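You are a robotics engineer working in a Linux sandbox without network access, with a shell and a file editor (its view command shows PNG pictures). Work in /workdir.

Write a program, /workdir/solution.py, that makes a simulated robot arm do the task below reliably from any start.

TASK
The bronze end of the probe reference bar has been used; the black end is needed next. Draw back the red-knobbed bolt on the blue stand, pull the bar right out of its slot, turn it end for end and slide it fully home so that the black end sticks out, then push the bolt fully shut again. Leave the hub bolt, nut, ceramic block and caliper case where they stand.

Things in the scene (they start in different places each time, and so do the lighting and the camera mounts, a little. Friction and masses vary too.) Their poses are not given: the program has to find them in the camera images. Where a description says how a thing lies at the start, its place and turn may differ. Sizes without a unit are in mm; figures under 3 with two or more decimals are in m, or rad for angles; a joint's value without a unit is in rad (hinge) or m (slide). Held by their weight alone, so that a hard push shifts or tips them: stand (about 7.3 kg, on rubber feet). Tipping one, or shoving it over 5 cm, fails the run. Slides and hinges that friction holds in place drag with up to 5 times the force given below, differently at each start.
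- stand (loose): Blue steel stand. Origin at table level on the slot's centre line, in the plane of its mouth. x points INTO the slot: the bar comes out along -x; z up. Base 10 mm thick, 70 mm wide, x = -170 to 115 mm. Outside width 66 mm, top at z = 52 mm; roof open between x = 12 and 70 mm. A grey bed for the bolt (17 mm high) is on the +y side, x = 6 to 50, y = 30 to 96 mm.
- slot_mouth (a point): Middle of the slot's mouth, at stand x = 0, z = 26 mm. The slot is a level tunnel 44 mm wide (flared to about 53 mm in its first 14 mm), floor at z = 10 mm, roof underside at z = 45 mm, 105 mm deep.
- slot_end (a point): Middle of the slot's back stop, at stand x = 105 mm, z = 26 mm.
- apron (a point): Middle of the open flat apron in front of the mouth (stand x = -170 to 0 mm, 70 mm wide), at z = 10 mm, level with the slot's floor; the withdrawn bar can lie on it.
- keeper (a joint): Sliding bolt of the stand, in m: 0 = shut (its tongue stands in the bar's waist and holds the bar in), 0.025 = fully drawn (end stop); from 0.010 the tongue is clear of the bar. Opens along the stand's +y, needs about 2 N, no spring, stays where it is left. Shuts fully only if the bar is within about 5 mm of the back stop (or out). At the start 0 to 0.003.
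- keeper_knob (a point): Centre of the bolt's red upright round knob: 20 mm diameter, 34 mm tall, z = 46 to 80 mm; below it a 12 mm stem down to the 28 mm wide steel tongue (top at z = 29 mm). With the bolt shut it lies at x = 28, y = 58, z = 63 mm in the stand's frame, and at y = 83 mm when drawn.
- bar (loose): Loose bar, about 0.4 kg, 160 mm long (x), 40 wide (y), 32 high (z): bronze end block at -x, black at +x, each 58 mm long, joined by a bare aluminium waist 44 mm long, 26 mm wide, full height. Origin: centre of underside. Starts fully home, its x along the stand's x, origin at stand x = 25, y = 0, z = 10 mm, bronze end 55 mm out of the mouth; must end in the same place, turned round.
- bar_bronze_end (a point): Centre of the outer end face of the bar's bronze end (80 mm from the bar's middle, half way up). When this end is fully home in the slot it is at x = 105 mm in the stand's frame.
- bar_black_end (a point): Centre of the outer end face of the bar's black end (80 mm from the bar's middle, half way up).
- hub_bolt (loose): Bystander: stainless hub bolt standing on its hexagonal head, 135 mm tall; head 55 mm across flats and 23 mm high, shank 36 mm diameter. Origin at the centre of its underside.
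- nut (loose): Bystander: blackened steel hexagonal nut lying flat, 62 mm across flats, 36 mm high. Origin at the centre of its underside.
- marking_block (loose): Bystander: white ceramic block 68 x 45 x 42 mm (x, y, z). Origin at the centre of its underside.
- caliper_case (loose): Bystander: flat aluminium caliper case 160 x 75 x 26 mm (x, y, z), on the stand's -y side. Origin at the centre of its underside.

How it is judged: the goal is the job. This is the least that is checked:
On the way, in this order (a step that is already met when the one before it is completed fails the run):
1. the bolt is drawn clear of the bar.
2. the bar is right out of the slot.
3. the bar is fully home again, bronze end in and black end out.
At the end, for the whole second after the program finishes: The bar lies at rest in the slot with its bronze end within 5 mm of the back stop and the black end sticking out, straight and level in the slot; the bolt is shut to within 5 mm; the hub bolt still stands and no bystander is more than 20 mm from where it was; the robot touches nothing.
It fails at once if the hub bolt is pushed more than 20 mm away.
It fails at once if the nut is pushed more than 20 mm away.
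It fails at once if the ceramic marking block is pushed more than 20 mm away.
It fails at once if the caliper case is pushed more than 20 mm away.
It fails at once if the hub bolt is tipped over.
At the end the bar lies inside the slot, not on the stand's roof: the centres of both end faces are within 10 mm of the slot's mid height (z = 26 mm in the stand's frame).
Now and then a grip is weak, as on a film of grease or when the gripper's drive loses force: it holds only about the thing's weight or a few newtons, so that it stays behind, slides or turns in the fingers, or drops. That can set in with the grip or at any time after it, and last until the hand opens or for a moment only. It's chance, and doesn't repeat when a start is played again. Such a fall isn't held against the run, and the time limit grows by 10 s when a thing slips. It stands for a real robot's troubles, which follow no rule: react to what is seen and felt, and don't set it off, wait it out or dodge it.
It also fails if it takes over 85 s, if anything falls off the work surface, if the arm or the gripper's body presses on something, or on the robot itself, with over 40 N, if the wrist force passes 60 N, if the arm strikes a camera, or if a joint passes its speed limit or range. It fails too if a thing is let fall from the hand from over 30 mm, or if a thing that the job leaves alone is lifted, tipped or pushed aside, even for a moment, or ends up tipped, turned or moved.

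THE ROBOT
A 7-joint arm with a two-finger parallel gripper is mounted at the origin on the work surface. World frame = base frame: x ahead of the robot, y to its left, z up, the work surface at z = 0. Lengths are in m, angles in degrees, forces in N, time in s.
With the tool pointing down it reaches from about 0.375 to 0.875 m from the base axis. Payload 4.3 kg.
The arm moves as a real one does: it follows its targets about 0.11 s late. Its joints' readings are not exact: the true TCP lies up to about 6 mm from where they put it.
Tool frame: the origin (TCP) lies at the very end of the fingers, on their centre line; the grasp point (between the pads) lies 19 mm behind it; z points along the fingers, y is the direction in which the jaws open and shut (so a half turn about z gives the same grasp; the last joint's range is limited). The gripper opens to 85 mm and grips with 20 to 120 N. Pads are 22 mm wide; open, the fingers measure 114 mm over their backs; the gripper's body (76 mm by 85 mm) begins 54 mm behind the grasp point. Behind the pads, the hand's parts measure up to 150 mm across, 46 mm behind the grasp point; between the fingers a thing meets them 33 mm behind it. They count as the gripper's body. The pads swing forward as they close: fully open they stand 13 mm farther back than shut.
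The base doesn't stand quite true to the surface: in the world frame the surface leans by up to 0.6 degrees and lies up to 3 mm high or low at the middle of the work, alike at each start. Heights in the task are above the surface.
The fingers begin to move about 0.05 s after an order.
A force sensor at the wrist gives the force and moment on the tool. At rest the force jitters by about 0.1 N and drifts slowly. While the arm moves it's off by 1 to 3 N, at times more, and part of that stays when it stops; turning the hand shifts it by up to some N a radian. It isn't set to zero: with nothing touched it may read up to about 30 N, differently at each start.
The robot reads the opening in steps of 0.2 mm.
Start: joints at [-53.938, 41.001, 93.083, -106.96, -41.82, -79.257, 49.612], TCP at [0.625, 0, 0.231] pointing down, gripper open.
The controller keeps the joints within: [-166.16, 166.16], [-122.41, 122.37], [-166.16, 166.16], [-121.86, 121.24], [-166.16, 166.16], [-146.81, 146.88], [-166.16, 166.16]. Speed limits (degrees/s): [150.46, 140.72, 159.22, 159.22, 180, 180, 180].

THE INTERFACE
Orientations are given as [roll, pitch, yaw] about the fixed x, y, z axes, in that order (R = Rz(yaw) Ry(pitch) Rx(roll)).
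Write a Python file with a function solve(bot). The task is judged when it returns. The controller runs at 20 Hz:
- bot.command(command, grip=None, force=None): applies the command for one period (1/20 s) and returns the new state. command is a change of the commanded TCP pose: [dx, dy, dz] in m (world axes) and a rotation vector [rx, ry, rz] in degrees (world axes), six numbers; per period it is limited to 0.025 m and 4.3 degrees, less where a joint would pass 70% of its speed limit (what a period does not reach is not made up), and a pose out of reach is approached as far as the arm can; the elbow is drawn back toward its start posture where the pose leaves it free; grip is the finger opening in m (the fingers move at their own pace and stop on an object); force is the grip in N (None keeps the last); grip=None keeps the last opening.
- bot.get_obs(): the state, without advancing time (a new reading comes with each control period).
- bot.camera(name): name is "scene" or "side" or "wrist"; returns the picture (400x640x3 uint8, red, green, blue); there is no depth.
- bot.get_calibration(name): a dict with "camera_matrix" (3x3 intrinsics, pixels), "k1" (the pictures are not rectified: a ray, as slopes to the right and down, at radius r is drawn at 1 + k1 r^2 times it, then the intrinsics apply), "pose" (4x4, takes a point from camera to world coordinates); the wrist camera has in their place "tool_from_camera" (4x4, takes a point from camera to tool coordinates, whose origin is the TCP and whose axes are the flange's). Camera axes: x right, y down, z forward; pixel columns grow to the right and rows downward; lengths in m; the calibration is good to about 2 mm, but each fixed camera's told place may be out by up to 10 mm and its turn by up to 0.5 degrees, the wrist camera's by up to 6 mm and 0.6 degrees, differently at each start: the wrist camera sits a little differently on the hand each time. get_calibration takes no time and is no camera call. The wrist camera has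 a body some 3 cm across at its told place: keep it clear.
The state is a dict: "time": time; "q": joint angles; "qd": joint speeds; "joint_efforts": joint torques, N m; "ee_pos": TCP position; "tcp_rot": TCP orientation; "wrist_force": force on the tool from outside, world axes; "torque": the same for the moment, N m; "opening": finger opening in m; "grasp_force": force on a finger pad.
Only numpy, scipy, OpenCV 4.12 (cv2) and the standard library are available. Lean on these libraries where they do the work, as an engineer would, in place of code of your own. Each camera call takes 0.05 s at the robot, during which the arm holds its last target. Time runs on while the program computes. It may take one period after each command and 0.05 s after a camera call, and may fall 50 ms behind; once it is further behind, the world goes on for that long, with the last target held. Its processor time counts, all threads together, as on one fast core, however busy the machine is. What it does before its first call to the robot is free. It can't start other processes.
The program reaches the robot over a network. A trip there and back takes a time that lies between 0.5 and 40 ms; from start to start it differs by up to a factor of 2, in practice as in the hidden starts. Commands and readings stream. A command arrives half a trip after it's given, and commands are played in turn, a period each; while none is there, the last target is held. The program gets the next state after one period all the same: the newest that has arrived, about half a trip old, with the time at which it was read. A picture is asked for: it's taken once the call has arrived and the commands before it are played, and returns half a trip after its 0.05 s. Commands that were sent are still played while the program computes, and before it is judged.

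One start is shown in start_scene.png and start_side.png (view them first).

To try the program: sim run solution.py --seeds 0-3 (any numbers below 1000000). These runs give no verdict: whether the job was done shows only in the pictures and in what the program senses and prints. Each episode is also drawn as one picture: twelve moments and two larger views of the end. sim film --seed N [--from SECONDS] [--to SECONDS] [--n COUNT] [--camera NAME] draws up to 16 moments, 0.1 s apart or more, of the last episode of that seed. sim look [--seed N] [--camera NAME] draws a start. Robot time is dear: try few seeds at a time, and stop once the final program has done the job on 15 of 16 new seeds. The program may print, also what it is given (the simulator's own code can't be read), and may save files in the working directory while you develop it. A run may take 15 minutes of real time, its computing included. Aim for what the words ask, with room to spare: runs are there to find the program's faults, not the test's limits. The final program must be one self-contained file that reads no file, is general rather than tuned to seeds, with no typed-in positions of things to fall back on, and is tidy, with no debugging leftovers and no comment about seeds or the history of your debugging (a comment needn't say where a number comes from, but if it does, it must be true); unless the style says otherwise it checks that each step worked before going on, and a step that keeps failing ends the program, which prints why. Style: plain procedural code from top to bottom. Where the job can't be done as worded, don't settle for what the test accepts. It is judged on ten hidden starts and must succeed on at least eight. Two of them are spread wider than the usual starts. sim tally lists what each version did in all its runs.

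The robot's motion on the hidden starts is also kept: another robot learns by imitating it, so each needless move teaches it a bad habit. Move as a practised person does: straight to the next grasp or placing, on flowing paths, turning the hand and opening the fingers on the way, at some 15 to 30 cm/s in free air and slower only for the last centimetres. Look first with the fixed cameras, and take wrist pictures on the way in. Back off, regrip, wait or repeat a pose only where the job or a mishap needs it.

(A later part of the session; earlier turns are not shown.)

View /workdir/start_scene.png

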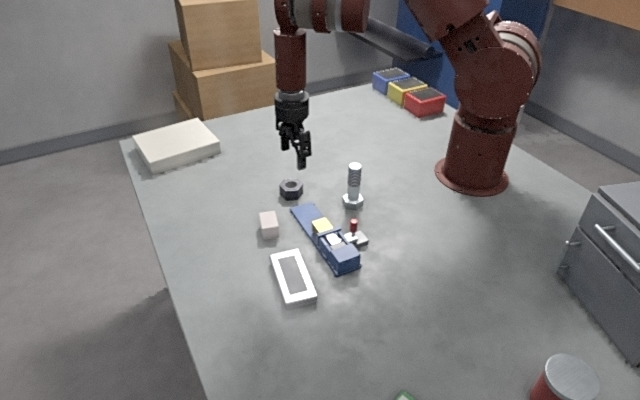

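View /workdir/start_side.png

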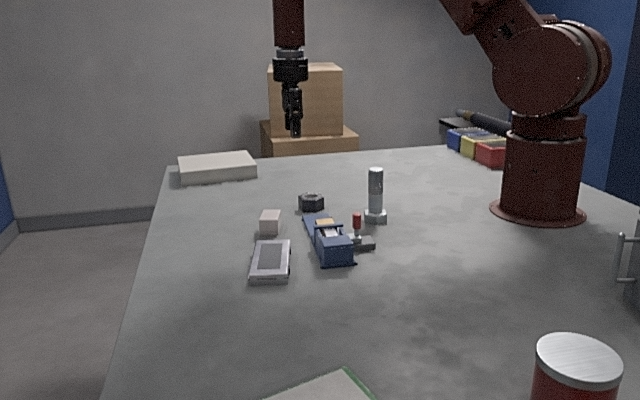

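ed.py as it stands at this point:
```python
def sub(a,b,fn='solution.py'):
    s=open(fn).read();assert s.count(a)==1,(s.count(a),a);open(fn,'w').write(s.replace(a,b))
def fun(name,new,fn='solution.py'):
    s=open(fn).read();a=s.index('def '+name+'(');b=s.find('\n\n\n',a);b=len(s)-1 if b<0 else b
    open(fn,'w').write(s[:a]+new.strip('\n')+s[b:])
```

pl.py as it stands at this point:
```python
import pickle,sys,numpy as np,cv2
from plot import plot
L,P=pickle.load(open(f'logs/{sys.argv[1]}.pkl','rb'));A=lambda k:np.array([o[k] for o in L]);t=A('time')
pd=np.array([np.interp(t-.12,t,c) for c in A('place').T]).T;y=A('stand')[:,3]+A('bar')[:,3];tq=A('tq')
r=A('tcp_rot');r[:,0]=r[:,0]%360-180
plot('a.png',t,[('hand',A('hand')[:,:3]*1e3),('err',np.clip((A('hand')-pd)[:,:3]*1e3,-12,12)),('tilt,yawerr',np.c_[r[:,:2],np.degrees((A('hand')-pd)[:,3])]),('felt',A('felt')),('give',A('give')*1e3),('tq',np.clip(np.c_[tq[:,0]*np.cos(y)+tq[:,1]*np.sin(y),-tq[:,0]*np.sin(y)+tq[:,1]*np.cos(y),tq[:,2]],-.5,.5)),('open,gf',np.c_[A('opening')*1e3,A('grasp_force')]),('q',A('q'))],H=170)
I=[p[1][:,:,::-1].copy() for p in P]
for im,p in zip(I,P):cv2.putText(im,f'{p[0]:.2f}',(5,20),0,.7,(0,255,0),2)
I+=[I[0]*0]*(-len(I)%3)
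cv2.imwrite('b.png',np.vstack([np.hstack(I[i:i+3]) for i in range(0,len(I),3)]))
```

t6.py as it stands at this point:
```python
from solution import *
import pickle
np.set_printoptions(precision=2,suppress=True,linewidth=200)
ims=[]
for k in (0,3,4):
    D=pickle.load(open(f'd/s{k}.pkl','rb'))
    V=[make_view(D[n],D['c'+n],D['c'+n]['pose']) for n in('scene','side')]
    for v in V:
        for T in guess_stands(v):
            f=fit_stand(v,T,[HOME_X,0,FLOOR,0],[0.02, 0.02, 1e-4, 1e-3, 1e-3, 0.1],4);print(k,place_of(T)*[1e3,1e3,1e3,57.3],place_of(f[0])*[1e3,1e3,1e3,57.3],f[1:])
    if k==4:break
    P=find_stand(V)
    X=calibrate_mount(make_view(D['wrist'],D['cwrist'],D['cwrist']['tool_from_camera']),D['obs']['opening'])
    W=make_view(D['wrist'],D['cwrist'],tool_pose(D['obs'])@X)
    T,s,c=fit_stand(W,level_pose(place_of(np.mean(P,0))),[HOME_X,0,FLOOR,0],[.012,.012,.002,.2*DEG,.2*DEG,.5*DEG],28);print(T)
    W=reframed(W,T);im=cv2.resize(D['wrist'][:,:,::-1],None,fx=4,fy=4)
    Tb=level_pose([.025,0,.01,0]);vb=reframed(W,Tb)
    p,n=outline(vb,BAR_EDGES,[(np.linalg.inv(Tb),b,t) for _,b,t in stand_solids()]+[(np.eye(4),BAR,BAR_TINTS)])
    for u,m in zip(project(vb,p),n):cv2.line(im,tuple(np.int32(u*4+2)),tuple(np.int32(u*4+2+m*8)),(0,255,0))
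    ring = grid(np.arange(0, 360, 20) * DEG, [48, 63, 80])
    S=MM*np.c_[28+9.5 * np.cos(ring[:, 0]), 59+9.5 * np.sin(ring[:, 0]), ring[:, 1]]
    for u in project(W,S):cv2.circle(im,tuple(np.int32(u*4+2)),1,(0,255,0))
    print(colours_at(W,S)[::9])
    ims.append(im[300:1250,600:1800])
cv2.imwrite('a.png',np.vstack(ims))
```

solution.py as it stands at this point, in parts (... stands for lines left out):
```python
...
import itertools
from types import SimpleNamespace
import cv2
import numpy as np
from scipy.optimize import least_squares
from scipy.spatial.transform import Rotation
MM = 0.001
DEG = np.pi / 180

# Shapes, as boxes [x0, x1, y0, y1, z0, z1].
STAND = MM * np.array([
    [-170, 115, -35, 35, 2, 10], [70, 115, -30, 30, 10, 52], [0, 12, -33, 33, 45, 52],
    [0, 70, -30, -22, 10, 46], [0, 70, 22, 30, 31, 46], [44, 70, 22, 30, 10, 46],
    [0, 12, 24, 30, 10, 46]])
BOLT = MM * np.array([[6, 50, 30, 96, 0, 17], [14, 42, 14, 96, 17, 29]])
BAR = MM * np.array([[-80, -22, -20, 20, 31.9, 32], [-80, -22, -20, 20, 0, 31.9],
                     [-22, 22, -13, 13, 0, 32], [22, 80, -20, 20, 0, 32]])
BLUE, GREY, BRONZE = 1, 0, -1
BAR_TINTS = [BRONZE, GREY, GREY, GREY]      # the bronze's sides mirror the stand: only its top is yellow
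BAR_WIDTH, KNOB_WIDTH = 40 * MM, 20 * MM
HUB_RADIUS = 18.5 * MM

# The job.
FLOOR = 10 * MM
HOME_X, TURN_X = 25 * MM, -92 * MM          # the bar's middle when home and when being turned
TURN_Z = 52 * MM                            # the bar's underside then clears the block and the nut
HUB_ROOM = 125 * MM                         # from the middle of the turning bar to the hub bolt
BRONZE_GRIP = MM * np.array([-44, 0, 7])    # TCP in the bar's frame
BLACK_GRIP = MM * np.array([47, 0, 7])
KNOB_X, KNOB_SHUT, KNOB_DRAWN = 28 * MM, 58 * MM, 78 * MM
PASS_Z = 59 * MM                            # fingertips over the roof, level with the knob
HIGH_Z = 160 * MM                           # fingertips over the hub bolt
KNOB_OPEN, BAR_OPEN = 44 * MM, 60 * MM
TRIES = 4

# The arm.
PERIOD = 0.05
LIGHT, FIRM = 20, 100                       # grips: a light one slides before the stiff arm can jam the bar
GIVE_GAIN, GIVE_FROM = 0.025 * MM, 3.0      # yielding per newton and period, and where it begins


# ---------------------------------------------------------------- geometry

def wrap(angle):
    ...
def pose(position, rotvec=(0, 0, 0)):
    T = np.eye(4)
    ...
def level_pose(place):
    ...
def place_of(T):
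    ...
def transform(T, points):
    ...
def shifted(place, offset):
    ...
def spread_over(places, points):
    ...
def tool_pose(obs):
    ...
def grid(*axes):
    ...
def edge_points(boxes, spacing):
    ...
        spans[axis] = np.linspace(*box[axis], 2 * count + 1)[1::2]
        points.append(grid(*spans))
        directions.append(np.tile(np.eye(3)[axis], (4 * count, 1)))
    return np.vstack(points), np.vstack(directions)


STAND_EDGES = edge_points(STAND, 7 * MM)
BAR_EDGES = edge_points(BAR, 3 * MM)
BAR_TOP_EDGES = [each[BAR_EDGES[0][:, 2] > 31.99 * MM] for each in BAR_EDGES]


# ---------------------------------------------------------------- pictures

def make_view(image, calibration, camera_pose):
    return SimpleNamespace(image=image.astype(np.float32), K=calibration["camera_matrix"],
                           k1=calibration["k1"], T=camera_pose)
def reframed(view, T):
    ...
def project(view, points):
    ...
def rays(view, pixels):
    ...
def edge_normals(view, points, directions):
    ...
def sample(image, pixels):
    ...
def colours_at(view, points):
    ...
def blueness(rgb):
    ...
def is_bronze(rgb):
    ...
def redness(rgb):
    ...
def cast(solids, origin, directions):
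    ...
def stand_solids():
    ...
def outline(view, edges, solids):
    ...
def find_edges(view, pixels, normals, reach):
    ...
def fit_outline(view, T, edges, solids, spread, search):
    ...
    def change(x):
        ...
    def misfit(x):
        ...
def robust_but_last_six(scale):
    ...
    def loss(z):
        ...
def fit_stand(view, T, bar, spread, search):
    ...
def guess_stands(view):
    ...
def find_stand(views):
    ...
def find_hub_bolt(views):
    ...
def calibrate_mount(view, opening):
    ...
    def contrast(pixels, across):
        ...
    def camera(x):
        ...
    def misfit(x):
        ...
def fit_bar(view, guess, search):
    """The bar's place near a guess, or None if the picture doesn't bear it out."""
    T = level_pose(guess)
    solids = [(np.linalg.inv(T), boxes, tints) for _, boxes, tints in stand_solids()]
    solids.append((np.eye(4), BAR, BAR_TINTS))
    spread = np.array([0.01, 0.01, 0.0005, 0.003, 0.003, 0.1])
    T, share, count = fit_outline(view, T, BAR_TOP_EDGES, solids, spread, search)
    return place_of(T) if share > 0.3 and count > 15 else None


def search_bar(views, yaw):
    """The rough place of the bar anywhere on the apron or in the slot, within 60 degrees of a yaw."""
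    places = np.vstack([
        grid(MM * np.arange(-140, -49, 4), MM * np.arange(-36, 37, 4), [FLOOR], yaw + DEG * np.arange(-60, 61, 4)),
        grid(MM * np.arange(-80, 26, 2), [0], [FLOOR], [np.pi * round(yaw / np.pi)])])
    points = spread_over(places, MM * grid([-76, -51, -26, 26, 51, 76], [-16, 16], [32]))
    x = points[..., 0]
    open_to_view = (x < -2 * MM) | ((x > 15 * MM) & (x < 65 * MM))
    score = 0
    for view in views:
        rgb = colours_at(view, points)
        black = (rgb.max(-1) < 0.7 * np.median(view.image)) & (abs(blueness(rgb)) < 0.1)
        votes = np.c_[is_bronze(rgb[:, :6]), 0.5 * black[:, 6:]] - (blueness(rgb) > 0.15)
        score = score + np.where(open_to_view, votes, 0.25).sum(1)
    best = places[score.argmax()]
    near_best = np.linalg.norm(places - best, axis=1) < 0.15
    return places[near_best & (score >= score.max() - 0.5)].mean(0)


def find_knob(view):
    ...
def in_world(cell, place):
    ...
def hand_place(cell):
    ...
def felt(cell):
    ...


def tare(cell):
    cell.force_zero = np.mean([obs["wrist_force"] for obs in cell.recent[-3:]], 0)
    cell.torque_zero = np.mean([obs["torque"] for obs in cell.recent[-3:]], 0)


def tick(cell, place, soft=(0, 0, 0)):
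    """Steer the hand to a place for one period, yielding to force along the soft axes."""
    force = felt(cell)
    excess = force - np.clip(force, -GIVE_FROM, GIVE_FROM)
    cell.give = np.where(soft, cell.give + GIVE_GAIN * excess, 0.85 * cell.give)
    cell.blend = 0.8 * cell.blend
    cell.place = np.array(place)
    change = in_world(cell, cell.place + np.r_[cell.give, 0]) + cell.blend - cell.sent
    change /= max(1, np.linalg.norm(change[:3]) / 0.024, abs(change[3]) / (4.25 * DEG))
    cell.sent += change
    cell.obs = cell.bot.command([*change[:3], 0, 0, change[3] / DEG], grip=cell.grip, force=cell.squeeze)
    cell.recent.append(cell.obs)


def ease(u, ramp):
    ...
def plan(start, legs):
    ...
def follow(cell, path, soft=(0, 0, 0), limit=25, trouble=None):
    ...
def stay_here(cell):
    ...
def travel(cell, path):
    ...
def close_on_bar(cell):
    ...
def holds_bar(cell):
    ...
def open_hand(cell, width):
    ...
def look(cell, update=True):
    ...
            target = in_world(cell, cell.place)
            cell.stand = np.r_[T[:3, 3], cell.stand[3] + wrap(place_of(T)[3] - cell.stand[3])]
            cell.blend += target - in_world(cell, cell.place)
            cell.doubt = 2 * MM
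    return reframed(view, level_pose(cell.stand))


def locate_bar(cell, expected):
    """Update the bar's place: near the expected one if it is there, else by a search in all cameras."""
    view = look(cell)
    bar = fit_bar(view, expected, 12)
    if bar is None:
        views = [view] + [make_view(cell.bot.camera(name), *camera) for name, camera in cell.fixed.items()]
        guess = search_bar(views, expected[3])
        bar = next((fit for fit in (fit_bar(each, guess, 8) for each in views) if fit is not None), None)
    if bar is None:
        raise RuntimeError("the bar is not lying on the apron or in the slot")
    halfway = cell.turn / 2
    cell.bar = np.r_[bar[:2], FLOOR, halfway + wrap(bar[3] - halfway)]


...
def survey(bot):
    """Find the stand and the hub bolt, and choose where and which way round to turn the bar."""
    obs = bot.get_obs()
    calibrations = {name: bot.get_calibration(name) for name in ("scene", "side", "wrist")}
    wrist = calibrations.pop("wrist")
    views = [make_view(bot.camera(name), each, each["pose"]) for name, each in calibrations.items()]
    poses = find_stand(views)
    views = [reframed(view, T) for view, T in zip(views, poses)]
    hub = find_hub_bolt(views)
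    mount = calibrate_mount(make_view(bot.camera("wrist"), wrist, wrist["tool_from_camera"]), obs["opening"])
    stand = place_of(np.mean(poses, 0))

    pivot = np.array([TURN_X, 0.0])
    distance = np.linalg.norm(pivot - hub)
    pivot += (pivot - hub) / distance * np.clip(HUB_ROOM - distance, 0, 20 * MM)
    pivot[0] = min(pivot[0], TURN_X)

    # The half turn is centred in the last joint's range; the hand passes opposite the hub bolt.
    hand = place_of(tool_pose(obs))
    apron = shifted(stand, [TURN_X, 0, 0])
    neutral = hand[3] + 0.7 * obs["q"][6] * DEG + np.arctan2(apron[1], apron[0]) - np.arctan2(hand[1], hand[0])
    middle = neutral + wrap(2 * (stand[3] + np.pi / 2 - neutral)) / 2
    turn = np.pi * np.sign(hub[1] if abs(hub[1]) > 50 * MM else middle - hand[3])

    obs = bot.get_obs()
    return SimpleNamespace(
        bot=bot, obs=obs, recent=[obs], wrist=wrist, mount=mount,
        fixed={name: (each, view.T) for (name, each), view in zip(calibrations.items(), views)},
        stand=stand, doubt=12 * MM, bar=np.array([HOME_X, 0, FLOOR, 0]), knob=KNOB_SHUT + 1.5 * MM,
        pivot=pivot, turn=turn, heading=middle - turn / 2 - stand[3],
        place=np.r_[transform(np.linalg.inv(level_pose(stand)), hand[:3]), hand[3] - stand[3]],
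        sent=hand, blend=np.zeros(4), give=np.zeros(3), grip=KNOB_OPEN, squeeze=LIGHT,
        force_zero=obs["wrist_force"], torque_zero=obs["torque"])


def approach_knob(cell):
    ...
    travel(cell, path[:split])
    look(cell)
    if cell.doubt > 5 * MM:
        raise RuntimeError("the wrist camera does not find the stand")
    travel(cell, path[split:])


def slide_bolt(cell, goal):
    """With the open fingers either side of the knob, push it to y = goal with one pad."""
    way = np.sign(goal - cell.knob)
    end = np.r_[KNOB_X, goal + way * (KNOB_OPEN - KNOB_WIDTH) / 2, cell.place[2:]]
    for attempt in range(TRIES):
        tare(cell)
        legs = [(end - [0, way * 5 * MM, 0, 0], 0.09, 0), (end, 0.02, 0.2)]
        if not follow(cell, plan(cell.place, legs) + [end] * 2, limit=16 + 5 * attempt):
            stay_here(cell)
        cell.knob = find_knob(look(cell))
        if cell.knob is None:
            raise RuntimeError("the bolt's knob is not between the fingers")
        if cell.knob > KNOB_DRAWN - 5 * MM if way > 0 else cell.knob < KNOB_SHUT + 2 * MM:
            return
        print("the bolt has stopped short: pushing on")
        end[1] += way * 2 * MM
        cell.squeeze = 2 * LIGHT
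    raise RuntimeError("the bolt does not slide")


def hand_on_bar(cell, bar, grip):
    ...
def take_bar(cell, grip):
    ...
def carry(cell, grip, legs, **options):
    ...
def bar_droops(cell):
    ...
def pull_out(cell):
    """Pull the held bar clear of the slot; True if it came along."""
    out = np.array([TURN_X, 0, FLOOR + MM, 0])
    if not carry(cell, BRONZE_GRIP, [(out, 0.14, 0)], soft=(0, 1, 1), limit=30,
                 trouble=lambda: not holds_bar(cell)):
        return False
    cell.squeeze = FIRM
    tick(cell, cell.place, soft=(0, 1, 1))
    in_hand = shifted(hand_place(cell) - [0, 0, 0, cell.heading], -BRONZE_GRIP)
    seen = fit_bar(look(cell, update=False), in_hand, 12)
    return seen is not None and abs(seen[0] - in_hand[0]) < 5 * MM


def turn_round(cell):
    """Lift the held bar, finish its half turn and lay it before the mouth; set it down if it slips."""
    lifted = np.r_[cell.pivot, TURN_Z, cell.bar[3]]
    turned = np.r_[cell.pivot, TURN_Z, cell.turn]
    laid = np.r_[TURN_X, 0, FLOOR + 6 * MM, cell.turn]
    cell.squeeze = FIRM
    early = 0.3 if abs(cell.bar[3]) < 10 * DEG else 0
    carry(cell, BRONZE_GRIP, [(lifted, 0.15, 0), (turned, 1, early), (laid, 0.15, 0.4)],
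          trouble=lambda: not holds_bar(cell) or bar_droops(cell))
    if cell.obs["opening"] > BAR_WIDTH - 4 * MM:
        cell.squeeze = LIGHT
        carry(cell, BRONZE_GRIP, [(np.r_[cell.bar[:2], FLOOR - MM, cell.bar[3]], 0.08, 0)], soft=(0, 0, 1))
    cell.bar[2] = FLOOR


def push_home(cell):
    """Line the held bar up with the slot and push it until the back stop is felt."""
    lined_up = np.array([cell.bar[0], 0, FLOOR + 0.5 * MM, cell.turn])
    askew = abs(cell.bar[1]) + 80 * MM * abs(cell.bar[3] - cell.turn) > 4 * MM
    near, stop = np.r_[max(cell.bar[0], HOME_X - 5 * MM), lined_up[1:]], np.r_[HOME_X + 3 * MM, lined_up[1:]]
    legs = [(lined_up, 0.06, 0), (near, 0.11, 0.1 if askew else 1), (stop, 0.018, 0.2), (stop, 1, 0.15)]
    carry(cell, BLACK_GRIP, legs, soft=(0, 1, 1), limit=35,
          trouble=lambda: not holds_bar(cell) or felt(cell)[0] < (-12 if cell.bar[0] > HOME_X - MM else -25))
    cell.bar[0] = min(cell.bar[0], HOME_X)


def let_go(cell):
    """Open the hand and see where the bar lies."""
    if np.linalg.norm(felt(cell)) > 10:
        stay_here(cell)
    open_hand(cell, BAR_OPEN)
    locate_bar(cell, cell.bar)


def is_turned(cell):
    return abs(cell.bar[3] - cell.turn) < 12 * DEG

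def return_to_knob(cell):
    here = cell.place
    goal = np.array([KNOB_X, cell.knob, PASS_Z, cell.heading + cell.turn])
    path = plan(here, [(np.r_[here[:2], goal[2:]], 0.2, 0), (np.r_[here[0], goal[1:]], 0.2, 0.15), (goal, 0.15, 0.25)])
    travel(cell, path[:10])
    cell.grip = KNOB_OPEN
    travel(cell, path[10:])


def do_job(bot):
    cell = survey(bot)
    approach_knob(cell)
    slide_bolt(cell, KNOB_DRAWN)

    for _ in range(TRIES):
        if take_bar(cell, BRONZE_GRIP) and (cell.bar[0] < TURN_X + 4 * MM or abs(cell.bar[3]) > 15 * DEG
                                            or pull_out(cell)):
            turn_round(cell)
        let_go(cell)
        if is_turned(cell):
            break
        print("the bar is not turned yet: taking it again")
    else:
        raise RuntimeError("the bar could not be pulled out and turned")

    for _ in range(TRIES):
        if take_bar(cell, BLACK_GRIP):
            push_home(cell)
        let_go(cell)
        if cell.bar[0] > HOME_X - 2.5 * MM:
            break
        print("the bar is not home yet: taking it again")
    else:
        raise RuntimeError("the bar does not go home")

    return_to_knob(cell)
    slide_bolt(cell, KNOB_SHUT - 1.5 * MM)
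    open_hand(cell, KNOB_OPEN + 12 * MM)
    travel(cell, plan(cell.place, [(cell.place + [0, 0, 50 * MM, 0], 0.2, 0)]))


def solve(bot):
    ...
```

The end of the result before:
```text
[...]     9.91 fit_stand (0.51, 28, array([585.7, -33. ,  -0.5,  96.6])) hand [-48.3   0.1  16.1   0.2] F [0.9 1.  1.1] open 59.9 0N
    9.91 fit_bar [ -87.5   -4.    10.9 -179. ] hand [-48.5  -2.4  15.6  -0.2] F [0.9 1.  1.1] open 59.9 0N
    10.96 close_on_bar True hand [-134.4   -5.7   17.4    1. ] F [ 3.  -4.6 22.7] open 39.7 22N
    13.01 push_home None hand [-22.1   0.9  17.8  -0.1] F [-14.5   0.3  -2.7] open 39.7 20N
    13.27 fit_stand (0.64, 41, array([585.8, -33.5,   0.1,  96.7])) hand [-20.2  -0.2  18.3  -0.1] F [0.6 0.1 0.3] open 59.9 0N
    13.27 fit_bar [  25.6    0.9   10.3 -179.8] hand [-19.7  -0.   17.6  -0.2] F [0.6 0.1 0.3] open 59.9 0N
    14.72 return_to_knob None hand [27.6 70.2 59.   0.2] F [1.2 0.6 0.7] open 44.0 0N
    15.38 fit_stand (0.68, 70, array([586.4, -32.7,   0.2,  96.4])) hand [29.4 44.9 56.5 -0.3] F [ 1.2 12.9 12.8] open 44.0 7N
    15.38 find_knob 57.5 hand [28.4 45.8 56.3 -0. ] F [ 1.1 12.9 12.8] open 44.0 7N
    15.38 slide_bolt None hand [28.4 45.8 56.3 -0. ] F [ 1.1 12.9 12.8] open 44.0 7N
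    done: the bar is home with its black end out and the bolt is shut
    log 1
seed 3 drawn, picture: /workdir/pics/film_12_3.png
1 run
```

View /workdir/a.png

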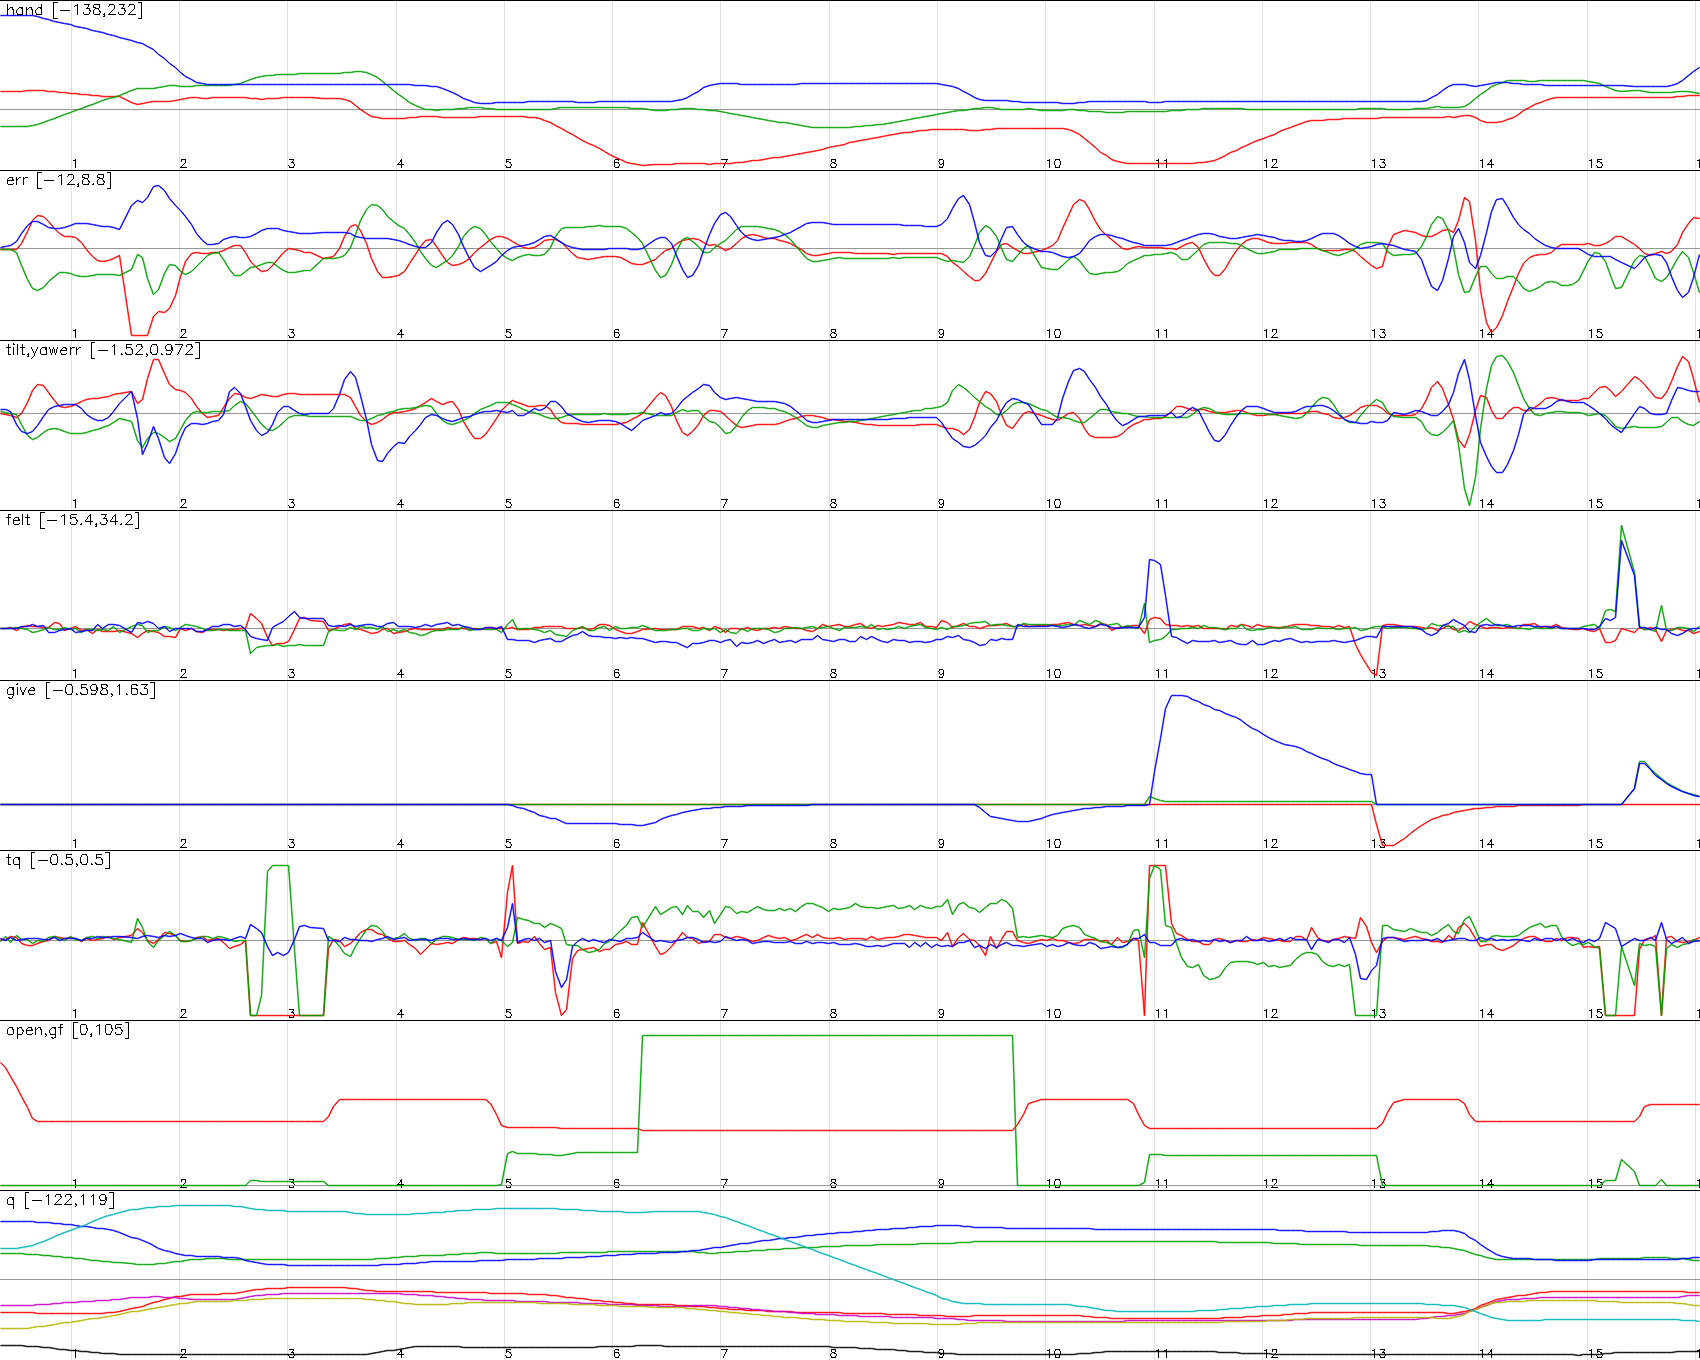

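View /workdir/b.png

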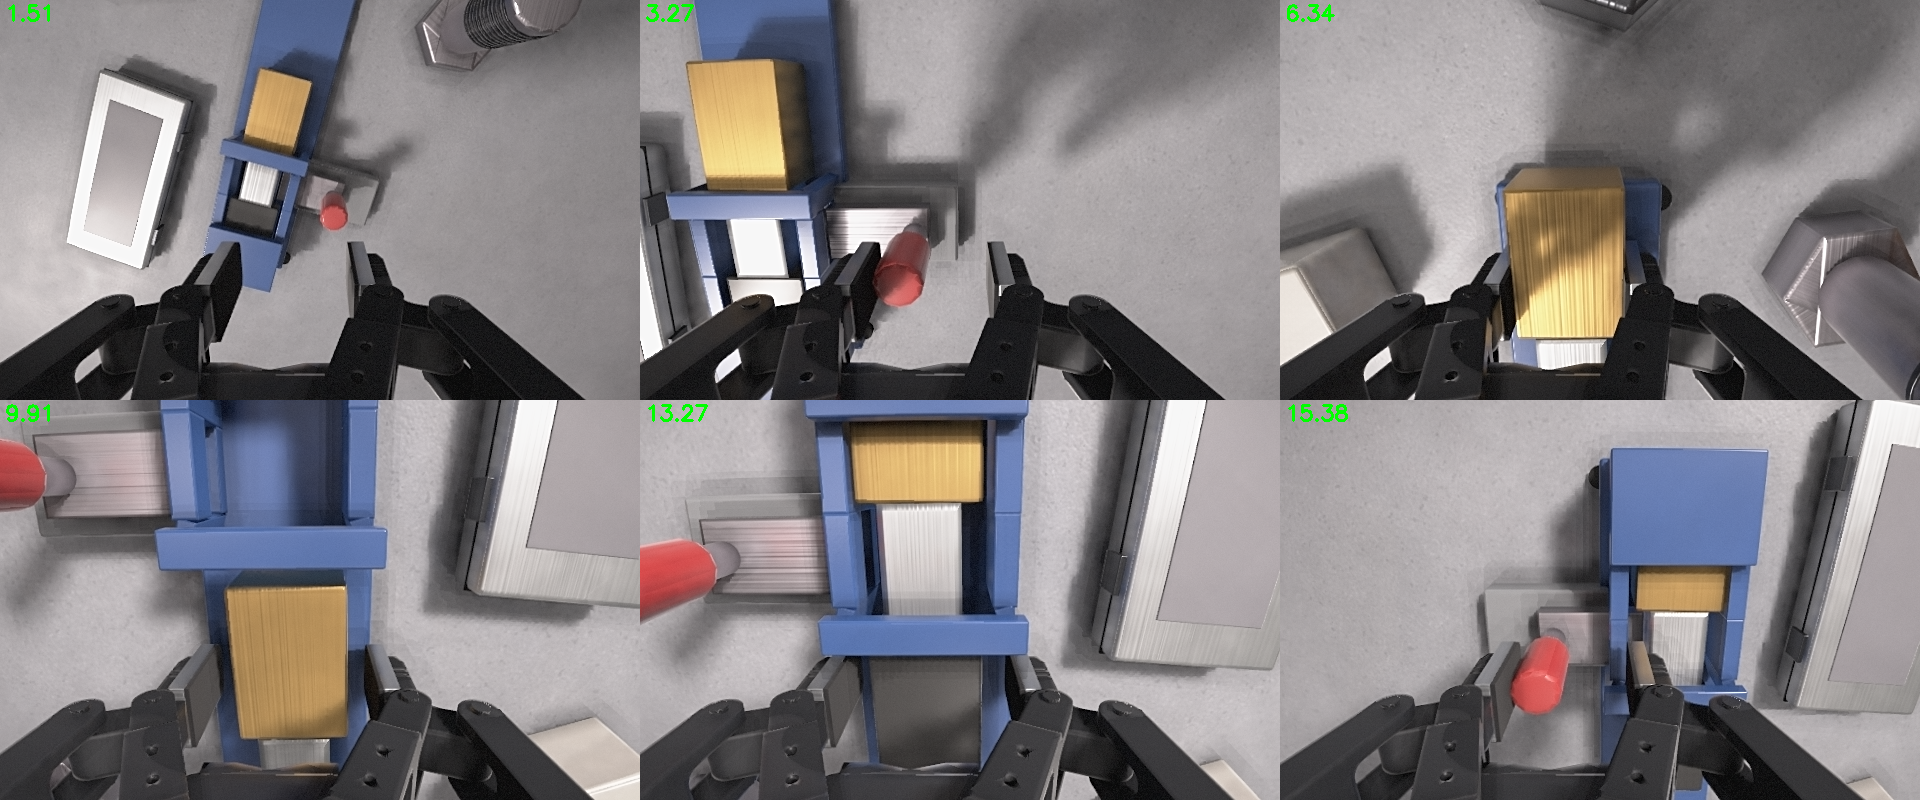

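```bash
cd /workdir; python3 - <<'E'
from ed import *
sub('''BAR = MM * np.array([[-80, -22, -20, 20, 31.9, 32], [-80, -22, -20, 20, 0, 31.9],
                     [-22, 22, -13, 13, 0, 32], [22, 80, -20, 20, 0, 32]])''','''BAR = MM * np.array([[-80, -22, -20, 20, 0, 32], [-22, 22, -13, 13, 0, 32], [22, 80, -20, 20, 0, 32]])''')
sub("BAR_TINTS = [BRONZE, GREY, GREY, GREY]      # the bronze's sides mirror the stand: only its top is yellow","BAR_TINTS = [BRONZE, GREY, GREY]")
sub("BAR_EDGES = edge_points(BAR, 3 * MM)\nBAR_TOP_EDGES = [each[BAR_EDGES[0][:, 2] > 31.99 * MM] for each in BAR_EDGES]",
'''BAR_EDGES = edge_points(BAR, 3 * MM)
# The bar's shiny sides mirror the stand, so their lower edges are no use, except on the black end.
BAR_EDGES = [each[(BAR_EDGES[0][:, 2] > 31.9 * MM) | (BAR_EDGES[0][:, 0] > 23 * MM)] for each in BAR_EDGES]''')
sub("BAR_TOP_EDGES,","BAR_EDGES,")
fun('fit_bar','''
def match_bar(views, places):
    """The one of many places at which the bar's top best matches the pictures."""
    probes = MM * grid(np.arange(-78, 80, 4), [-9, 9], [32])
    points = spread_over(places, probes)
    x = points[..., 0]
    open_to_view = (x < -4 * MM) | ((x > 16 * MM) & (x < 62 * MM))
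    score = 0
    for view in views:
        rgb = colours_at(view, points)
        votes = np.where(probes[:, 0] < -22 * MM, 1, -1) * is_bronze(rgb) - (blueness(rgb) > 0.12)
        score = score + (votes * open_to_view).sum(1)
    return score


def fit_bar(view, guess):
    """The bar's place, sought along its own length from a guess; None if the picture doesn't bear it out."""
    slides = MM * np.arange(-40, 41)
    places = guess + np.outer(slides, [np.cos(guess[3]), np.sin(guess[3]), 0, 0])
    T = level_pose(places[(match_bar([view], places) - abs(slides) / (20 * MM)).argmax()])
    solids = [(np.linalg.inv(T), boxes, tints) for _, boxes, tints in stand_solids()]
    solids.append((np.eye(4), BAR, BAR_TINTS))
    spread = np.array([0.01, 0.01, 0.0005, 0.003, 0.003, 0.1])
    T, share, count = fit_outline(view, T, BAR_EDGES, solids, spread, 12)
    return place_of(T) if share > 0.3 and count > 15 else None
''')
sub('"""The one of many places at which the bar\'s top best matches the pictures."""','"""How well the pictures match the bar\'s top at each of many places."""')
fun('search_bar','''
def search_bar(views, yaw):
    """The rough place of the bar anywhere on the apron or in the slot, within 60 degrees of a yaw."""
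    places = np.vstack([
        grid(MM * np.arange(-140, -49, 6), MM * np.arange(-36, 37, 6), [FLOOR], yaw + DEG * np.arange(-60, 61, 5)),
        grid(MM * np.arange(-80, 26, 3), [0], [FLOOR], [np.pi * round(yaw / np.pi)])])
    score = match_bar(views, places)
    near_best = np.linalg.norm(places - places[score.argmax()], axis=1) < 0.3
    return places[near_best & (score >= score.max() - 3)].mean(0)
''')
sub("fit_bar(view, expected, 12)","fit_bar(view, expected)");sub("fit_bar(each, guess, 8)","fit_bar(each, guess)");sub("in_hand, 12)","in_hand)")
sub("PERIOD = 0.05\n","PERIOD, LAG = 0.05, 0.12\n")
sub('''    change = in_world(cell, cell.place + np.r_[cell.give, 0]) + cell.blend - cell.sent
''','''    target = in_world(cell, cell.place + np.r_[cell.give, 0]) + cell.blend
    if np.linalg.norm(force) < 9:
        make_up_lost_motion(cell)
    change = target - cell.sent
''')
sub('''    cell.recent.append(cell.obs)
''','''    cell.recent.append(cell.obs)
    cell.trail.append(np.r_[cell.obs["time"], cell.sent])
''')
sub('''def tick(cell''','''def make_up_lost_motion(cell):
    """The controller drops what a joint is too slow for: correct the record of what it was sent.

    Small errors are mostly passing friction, so they are taken up only slowly.
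    """
    times, *columns = np.array(cell.trail[-10:]).T
    error = place_of(tool_pose(cell.obs)) - [np.interp(cell.obs["time"] - LAG, times, each) for each in columns]
    error[3] = wrap(error[3])
    usual = np.array([5 * MM, 5 * MM, 5 * MM, 2 * DEG])
    cell.sent += 0.03 * error + 0.15 * (error - np.clip(error, -usual, usual))


def tick(cell''')
sub('cell.trail.append(np.r_[cell.obs["time"], cell.sent])','cell.trail.append(np.r_[cell.obs["time"], target])')
sub("sent=hand, ",'sent=hand, trail=[np.r_[obs["time"], hand]],\n        ')
fun('slide_bolt','''
def slide_bolt(cell, way):
    """With the open fingers either side of the knob, push it open (way = 1) or shut (-1) with one pad."""
    play = way * (KNOB_OPEN - KNOB_WIDTH) / 2
    for attempt in range(TRIES):
        tare(cell)
        if way > 0:
            legs = [(np.r_[KNOB_X, KNOB_DRAWN + play, cell.place[2:]], 0.08, 0)]
        else:
            legs = [(np.r_[KNOB_X, min(cell.knob, KNOB_SHUT + 5 * MM) + play, cell.place[2:]], 0.08, 0),
                    (np.r_[KNOB_X, KNOB_SHUT - (2 + attempt) * MM + play, cell.place[2:]], 0.011, 0.15)]
        path = plan(cell.place, legs)
        if not follow(cell, path + path[-1:] * 2, soft=(1, 0, 1), limit=30,
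                      trouble=lambda: -way * felt(cell)[1] > 14 + 4 * attempt and at_end_stop(cell, way)):
            stay_here(cell)
        cell.knob = find_knob(look(cell))
        if cell.knob is None:
            raise RuntimeError("the bolt's knob is not between the fingers")
        if cell.knob > KNOB_DRAWN - 5 * MM if way > 0 else cell.knob < KNOB_SHUT + 2 * MM:
            return
        print("the bolt has stopped short: pushing on")
        cell.squeeze = 2 * LIGHT
    raise RuntimeError("the bolt does not slide")
'''.replace(" and at_end_stop(cell, way)"," and abs(cell.place[1] - path[-1][1]) < 8 * MM"))
sub("slide_bolt(cell, KNOB_DRAWN)","slide_bolt(cell, 1)");sub("slide_bolt(cell, KNOB_SHUT - 1.5 * MM)","slide_bolt(cell, -1)")
sub("58 * MM, 78 * MM","58 * MM, 79 * MM")
fun('turn_round','''
def turn_round(cell):
    """Lift the held bar, finish its half turn and lay it before the mouth; set it down if it slips."""
    cell.squeeze = FIRM
    early = 0.3 if abs(cell.bar[3]) < 10 * DEG else 0
    legs = [(np.r_[cell.pivot, TURN_Z, cell.bar[3]], 0.15, 0), (np.r_[cell.pivot, TURN_Z, cell.turn], 1, early),
            (np.r_[TURN_X, 0, FLOOR + 6 * MM, cell.turn], 0.15, 0.4), (np.r_[TURN_X, 0, FLOOR - 4 * MM, cell.turn], 0.02, 0.2)]
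    carry(cell, BRONZE_GRIP, legs,
          trouble=lambda: not holds_bar(cell) or bar_droops(cell) or (cell.bar[2] < FLOOR + 8 * MM and felt(cell)[2] > 1))
    if cell.bar[2] > FLOOR + 8 * MM and cell.obs["opening"] > BAR_WIDTH - 4 * MM:
        print("the bar has slipped: setting it down")
        cell.squeeze = LIGHT
        carry(cell, BRONZE_GRIP, [(np.r_[cell.bar[:2], FLOOR, cell.bar[3]], 0.06, 0)], soft=(1, 1, 1))
    cell.bar[2] = FLOOR
''')
fun('push_home','''
def push_home(cell):
    """Line the held bar up with the slot and push it in; True if the back stop is felt where it should be."""
    lined_up = np.array([cell.bar[0], 0, FLOOR + 0.5 * MM, cell.turn])
    askew = abs(cell.bar[1]) + 80 * MM * abs(cell.bar[3] - cell.turn) > 4 * MM
    near, stop = np.r_[max(cell.bar[0], HOME_X - 4 * MM), lined_up[1:]], np.r_[HOME_X + 6 * MM, lined_up[1:]]
    legs = [(lined_up, 0.06, 0), (near, 0.12, 0.2 if askew else 1), (stop, 0.02, 0.25), (stop, 1, 0.15)]
    carry(cell, BLACK_GRIP, legs, soft=(0, 1, 1), limit=38,
          trouble=lambda: not holds_bar(cell) or felt(cell)[0] < (-11 if cell.bar[0] > HOME_X - MM else -25))
    cell.bar[0] = min(cell.bar[0], HOME_X)
    return felt(cell)[0] < -10 and hand_place(cell)[0] + BLACK_GRIP[0] > HOME_X - 3 * MM
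''')
fun('let_go','''
def let_go(cell):
    if np.linalg.norm(felt(cell)) > 6:
        stay_here(cell)
    open_hand(cell, BAR_OPEN)
''')
sub("def locate_bar(cell, expected):","def locate_bar(cell):");sub("fit_bar(view, expected)","fit_bar(view, cell.bar)");sub("search_bar(views, expected[3])","search_bar(views, cell.bar[3])")
sub("        let_go(cell)\n        if is_turned","        let_go(cell)\n        locate_bar(cell)\n        if is_turned")
sub('''        if take_bar(cell, BLACK_GRIP):
            push_home(cell)
        let_go(cell)
        if cell.bar[0] > HOME_X - 2.5 * MM:
''','''        home = take_bar(cell, BLACK_GRIP) and push_home(cell)
        let_go(cell)
        if not home:
            locate_bar(cell)
        if home or cell.bar[0] > HOME_X - 1.5 * MM:
''')
sub("goal[1:]], 0.2, 0.15), (goal, 0.15, 0.25)])","goal[1:]], 0.15, 0.2), (goal, 0.15, 0.3)])")
sub("    open_hand(cell, KNOB_OPEN + 12 * MM)\n","    open_hand(cell, BAR_OPEN)\n")
E
cat solution.py wrap.txt > dev.py; sim run dev.py --seeds 1-2; python3 pl.py 2
```

```text
seed 1: stopped at 10.17 s: the force at the wrist passed 60 N (10.17 s, 0.1 s of it while the program computed)
  peaks (forces smoothed over 0.04 s; joint_speed as a share of its limit): {'wrist_N': 63.67, 'joint_speed': 0.76}
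  printed:
    stand [502.6 260.   -0.  120.6] pivot [-92.   1.] turn -180 yaw0 121
    1.95 fit_stand (0.87, 87, array([493.8, 266.6,  -1. , 122.2])) hand [ -5.8  54.  165.7 -14.4] F [ 5.5 -4.2 -0.9] open 44.0 0N
    3.62 fit_stand (0.72, 66, array([496.7, 266.3,  -0.8, 122.1])) hand [28.3 89.1 59.1 -0.4] F [-1.2 -1.6  0.2] open 44.0 1N
    3.62 find_knob 79.8 hand [29.9 91.4 58.9 -0.3] F [-1.2 -1.6  0.2] open 44.0 1N
    3.62 slide_bolt None hand [29.9 91.4 58.9 -0.3] F [-1.2 -1.6  0.2] open 44.0 1N
    5.37 close_on_bar True hand [-17.7  -0.3  15.9  -0.1] F [-0.1 -0.3 -3.5] open 39.7 25N
    6.67 fit_bar [-96.6   0.3  11.   -0. ] hand [-136.6   -1.4   17.4   -0.1] F [-0.3  0.2 -4. ] open 38.4 106N
    6.67 pull_out True hand [-136.6   -1.4   17.4   -0.1] F [-0.3  0.2 -4. ] open 38.4 106N
    10.12 turn_round None hand [ -48.3   -2.4   15.5 -179.6] F [ 0.8 10.2 29.5] open 38.4 111N
    log 2
seed 2: ran (12.28 s, 0.11 s of it while the program computed)
  peaks (forces smoothed over 0.04 s; joint_speed as a share of its limit): {'wrist_N': 49.43, 'joint_speed': 0.65}
  printed:
    stand [652.1  63.4  -0.   62. ] pivot [-92.   0.] turn -180 yaw0 62
    1.26 fit_stand (0.72, 84, array([647.2,  55.9,   0.5,  63.5])) hand [ 15.3  47.7 169.   -9.8] F [-0.2  0.7 -0.6] open 44.0 0N
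    2.82 fit_stand (0.71, 66, array([647.6,  53.7,   0.1,  63.1])) hand [25.  90.8 60.   0. ] F [-0.7 -0.1  0.5] open 44.0 0N
    2.82 find_knob 80.8 hand [26.1 92.4 60.5  0.4] F [-0.7 -0.1  0.5] open 44.0 0N
    2.82 slide_bolt None hand [26.1 92.4 60.5  0.4] F [-0.7 -0.1  0.5] open 44.0 0N
    4.57 close_on_bar True hand [-18.    0.5  16.1   0. ] F [-19.4   0.1  -3.5] open 39.7 24N
    5.88 fit_bar [-95.7  -1.5  11.7  -0. ] hand [-138.1   -2.    18.2   -0.1] F [ 0.  -0.2 -3.5] open 38.4 106N
    5.88 pull_out True hand [-138.1   -2.    18.2   -0.1] F [ 0.  -0.2 -3.5] open 38.4 106N
    the bar has slipped: setting it down
    8.13 turn_round None hand [-113.2   36.8   16.8  -60.7] F [-1.2 -0.6 -3.6] open 38.4 106N
    8.39 fit_stand (0.78, 50, array([646.2,  53.9,   0.2,  62.9])) hand [-113.3   37.5   16.   -60.7] F [-0.9 -0.9  0.4] open 59.9 0N
    8.39 fit_bar [-91.7  -1.7  10.3 -60.2] hand [-112.9   35.7   15.9  -60.5] F [-0.9 -0.9  0.4] open 59.9 0N
    the bar is not turned yet: taking it again
    8.94 close_on_bar True hand [-113.2   36.3   16.6  -60.1] F [ 0.2  0.6 -2.3] open 39.7 21N
    8.99 turn_round None hand [-113.2   36.2   16.8  -60. ] F [ 0.9  4.  14.7] open 38.6 99N
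    9.26 fit_stand (0.81, 50, array([646.1,  53.8,   0. ,  62.9])) hand [-113.3   36.    17.   -59.9] F [0.2 0.2 0. ] open 59.9 0N
    9.26 fit_bar [-91.5  -1.9  10.3 -60.2] hand [-113.1   36.    17.2  -59.9] F [0.2 0.2 0. ] open 59.9 0N
    the bar is not turned yet: taking it again
    9.81 close_on_bar True hand [-113.5   36.8   17.1  -60. ] F [ 1.3 -0.4 10.3] open 39.7 22N
    9.86 turn_round None hand [-113.6   36.7   17.1  -60. ] F [ 3.2  6.1 43.2] open 38.6 96N
    10.12 fit_stand (0.82, 51, array([646.1,  53.8,  -0. ,  62.9])) hand [-113.8   37.3   18.2  -60.1] F [-0.  -0.  -0.3] open 59.9 0N
    10.12 fit_bar [-91.6  -1.8  10.1 -60.2] hand [-113.8   37.3   18.3  -60.2] F [-0.  -0.  -0.3] open 59.9 0N
    the bar is not turned yet: taking it again
    10.67 close_on_bar True hand [-113.6   36.1   18.8  -60.3] F [-2.2  5.1 23.7] open 39.7 24N
    10.72 turn_round None hand [-113.6   35.7   18.9  -60.3] F [-4.5 14.6 57.8] open 38.6 95N
    10.98 fit_stand (0.78, 49, array([646.2,  54. ,   0.1,  62.8])) hand [-113.9   36.2   19.5  -60.3] F [ 0.1 -0.  -0. ] open 59.9 0N
    10.98 fit_bar [-91.8  -2.7  10.  -60.2] hand [-114.2   36.1   19.4  -60.2] F [ 0.1 -0.  -0. ] open 59.9 0N
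    the bar is not turned yet: taking it again
    stopped: the bar could not be pulled out and turned
    log 3
seed 1 drawn, picture: /workdir/pics/film_14_1.png
seed 2 drawn, picture: /workdir/pics/film_14_2.png
2 run
```

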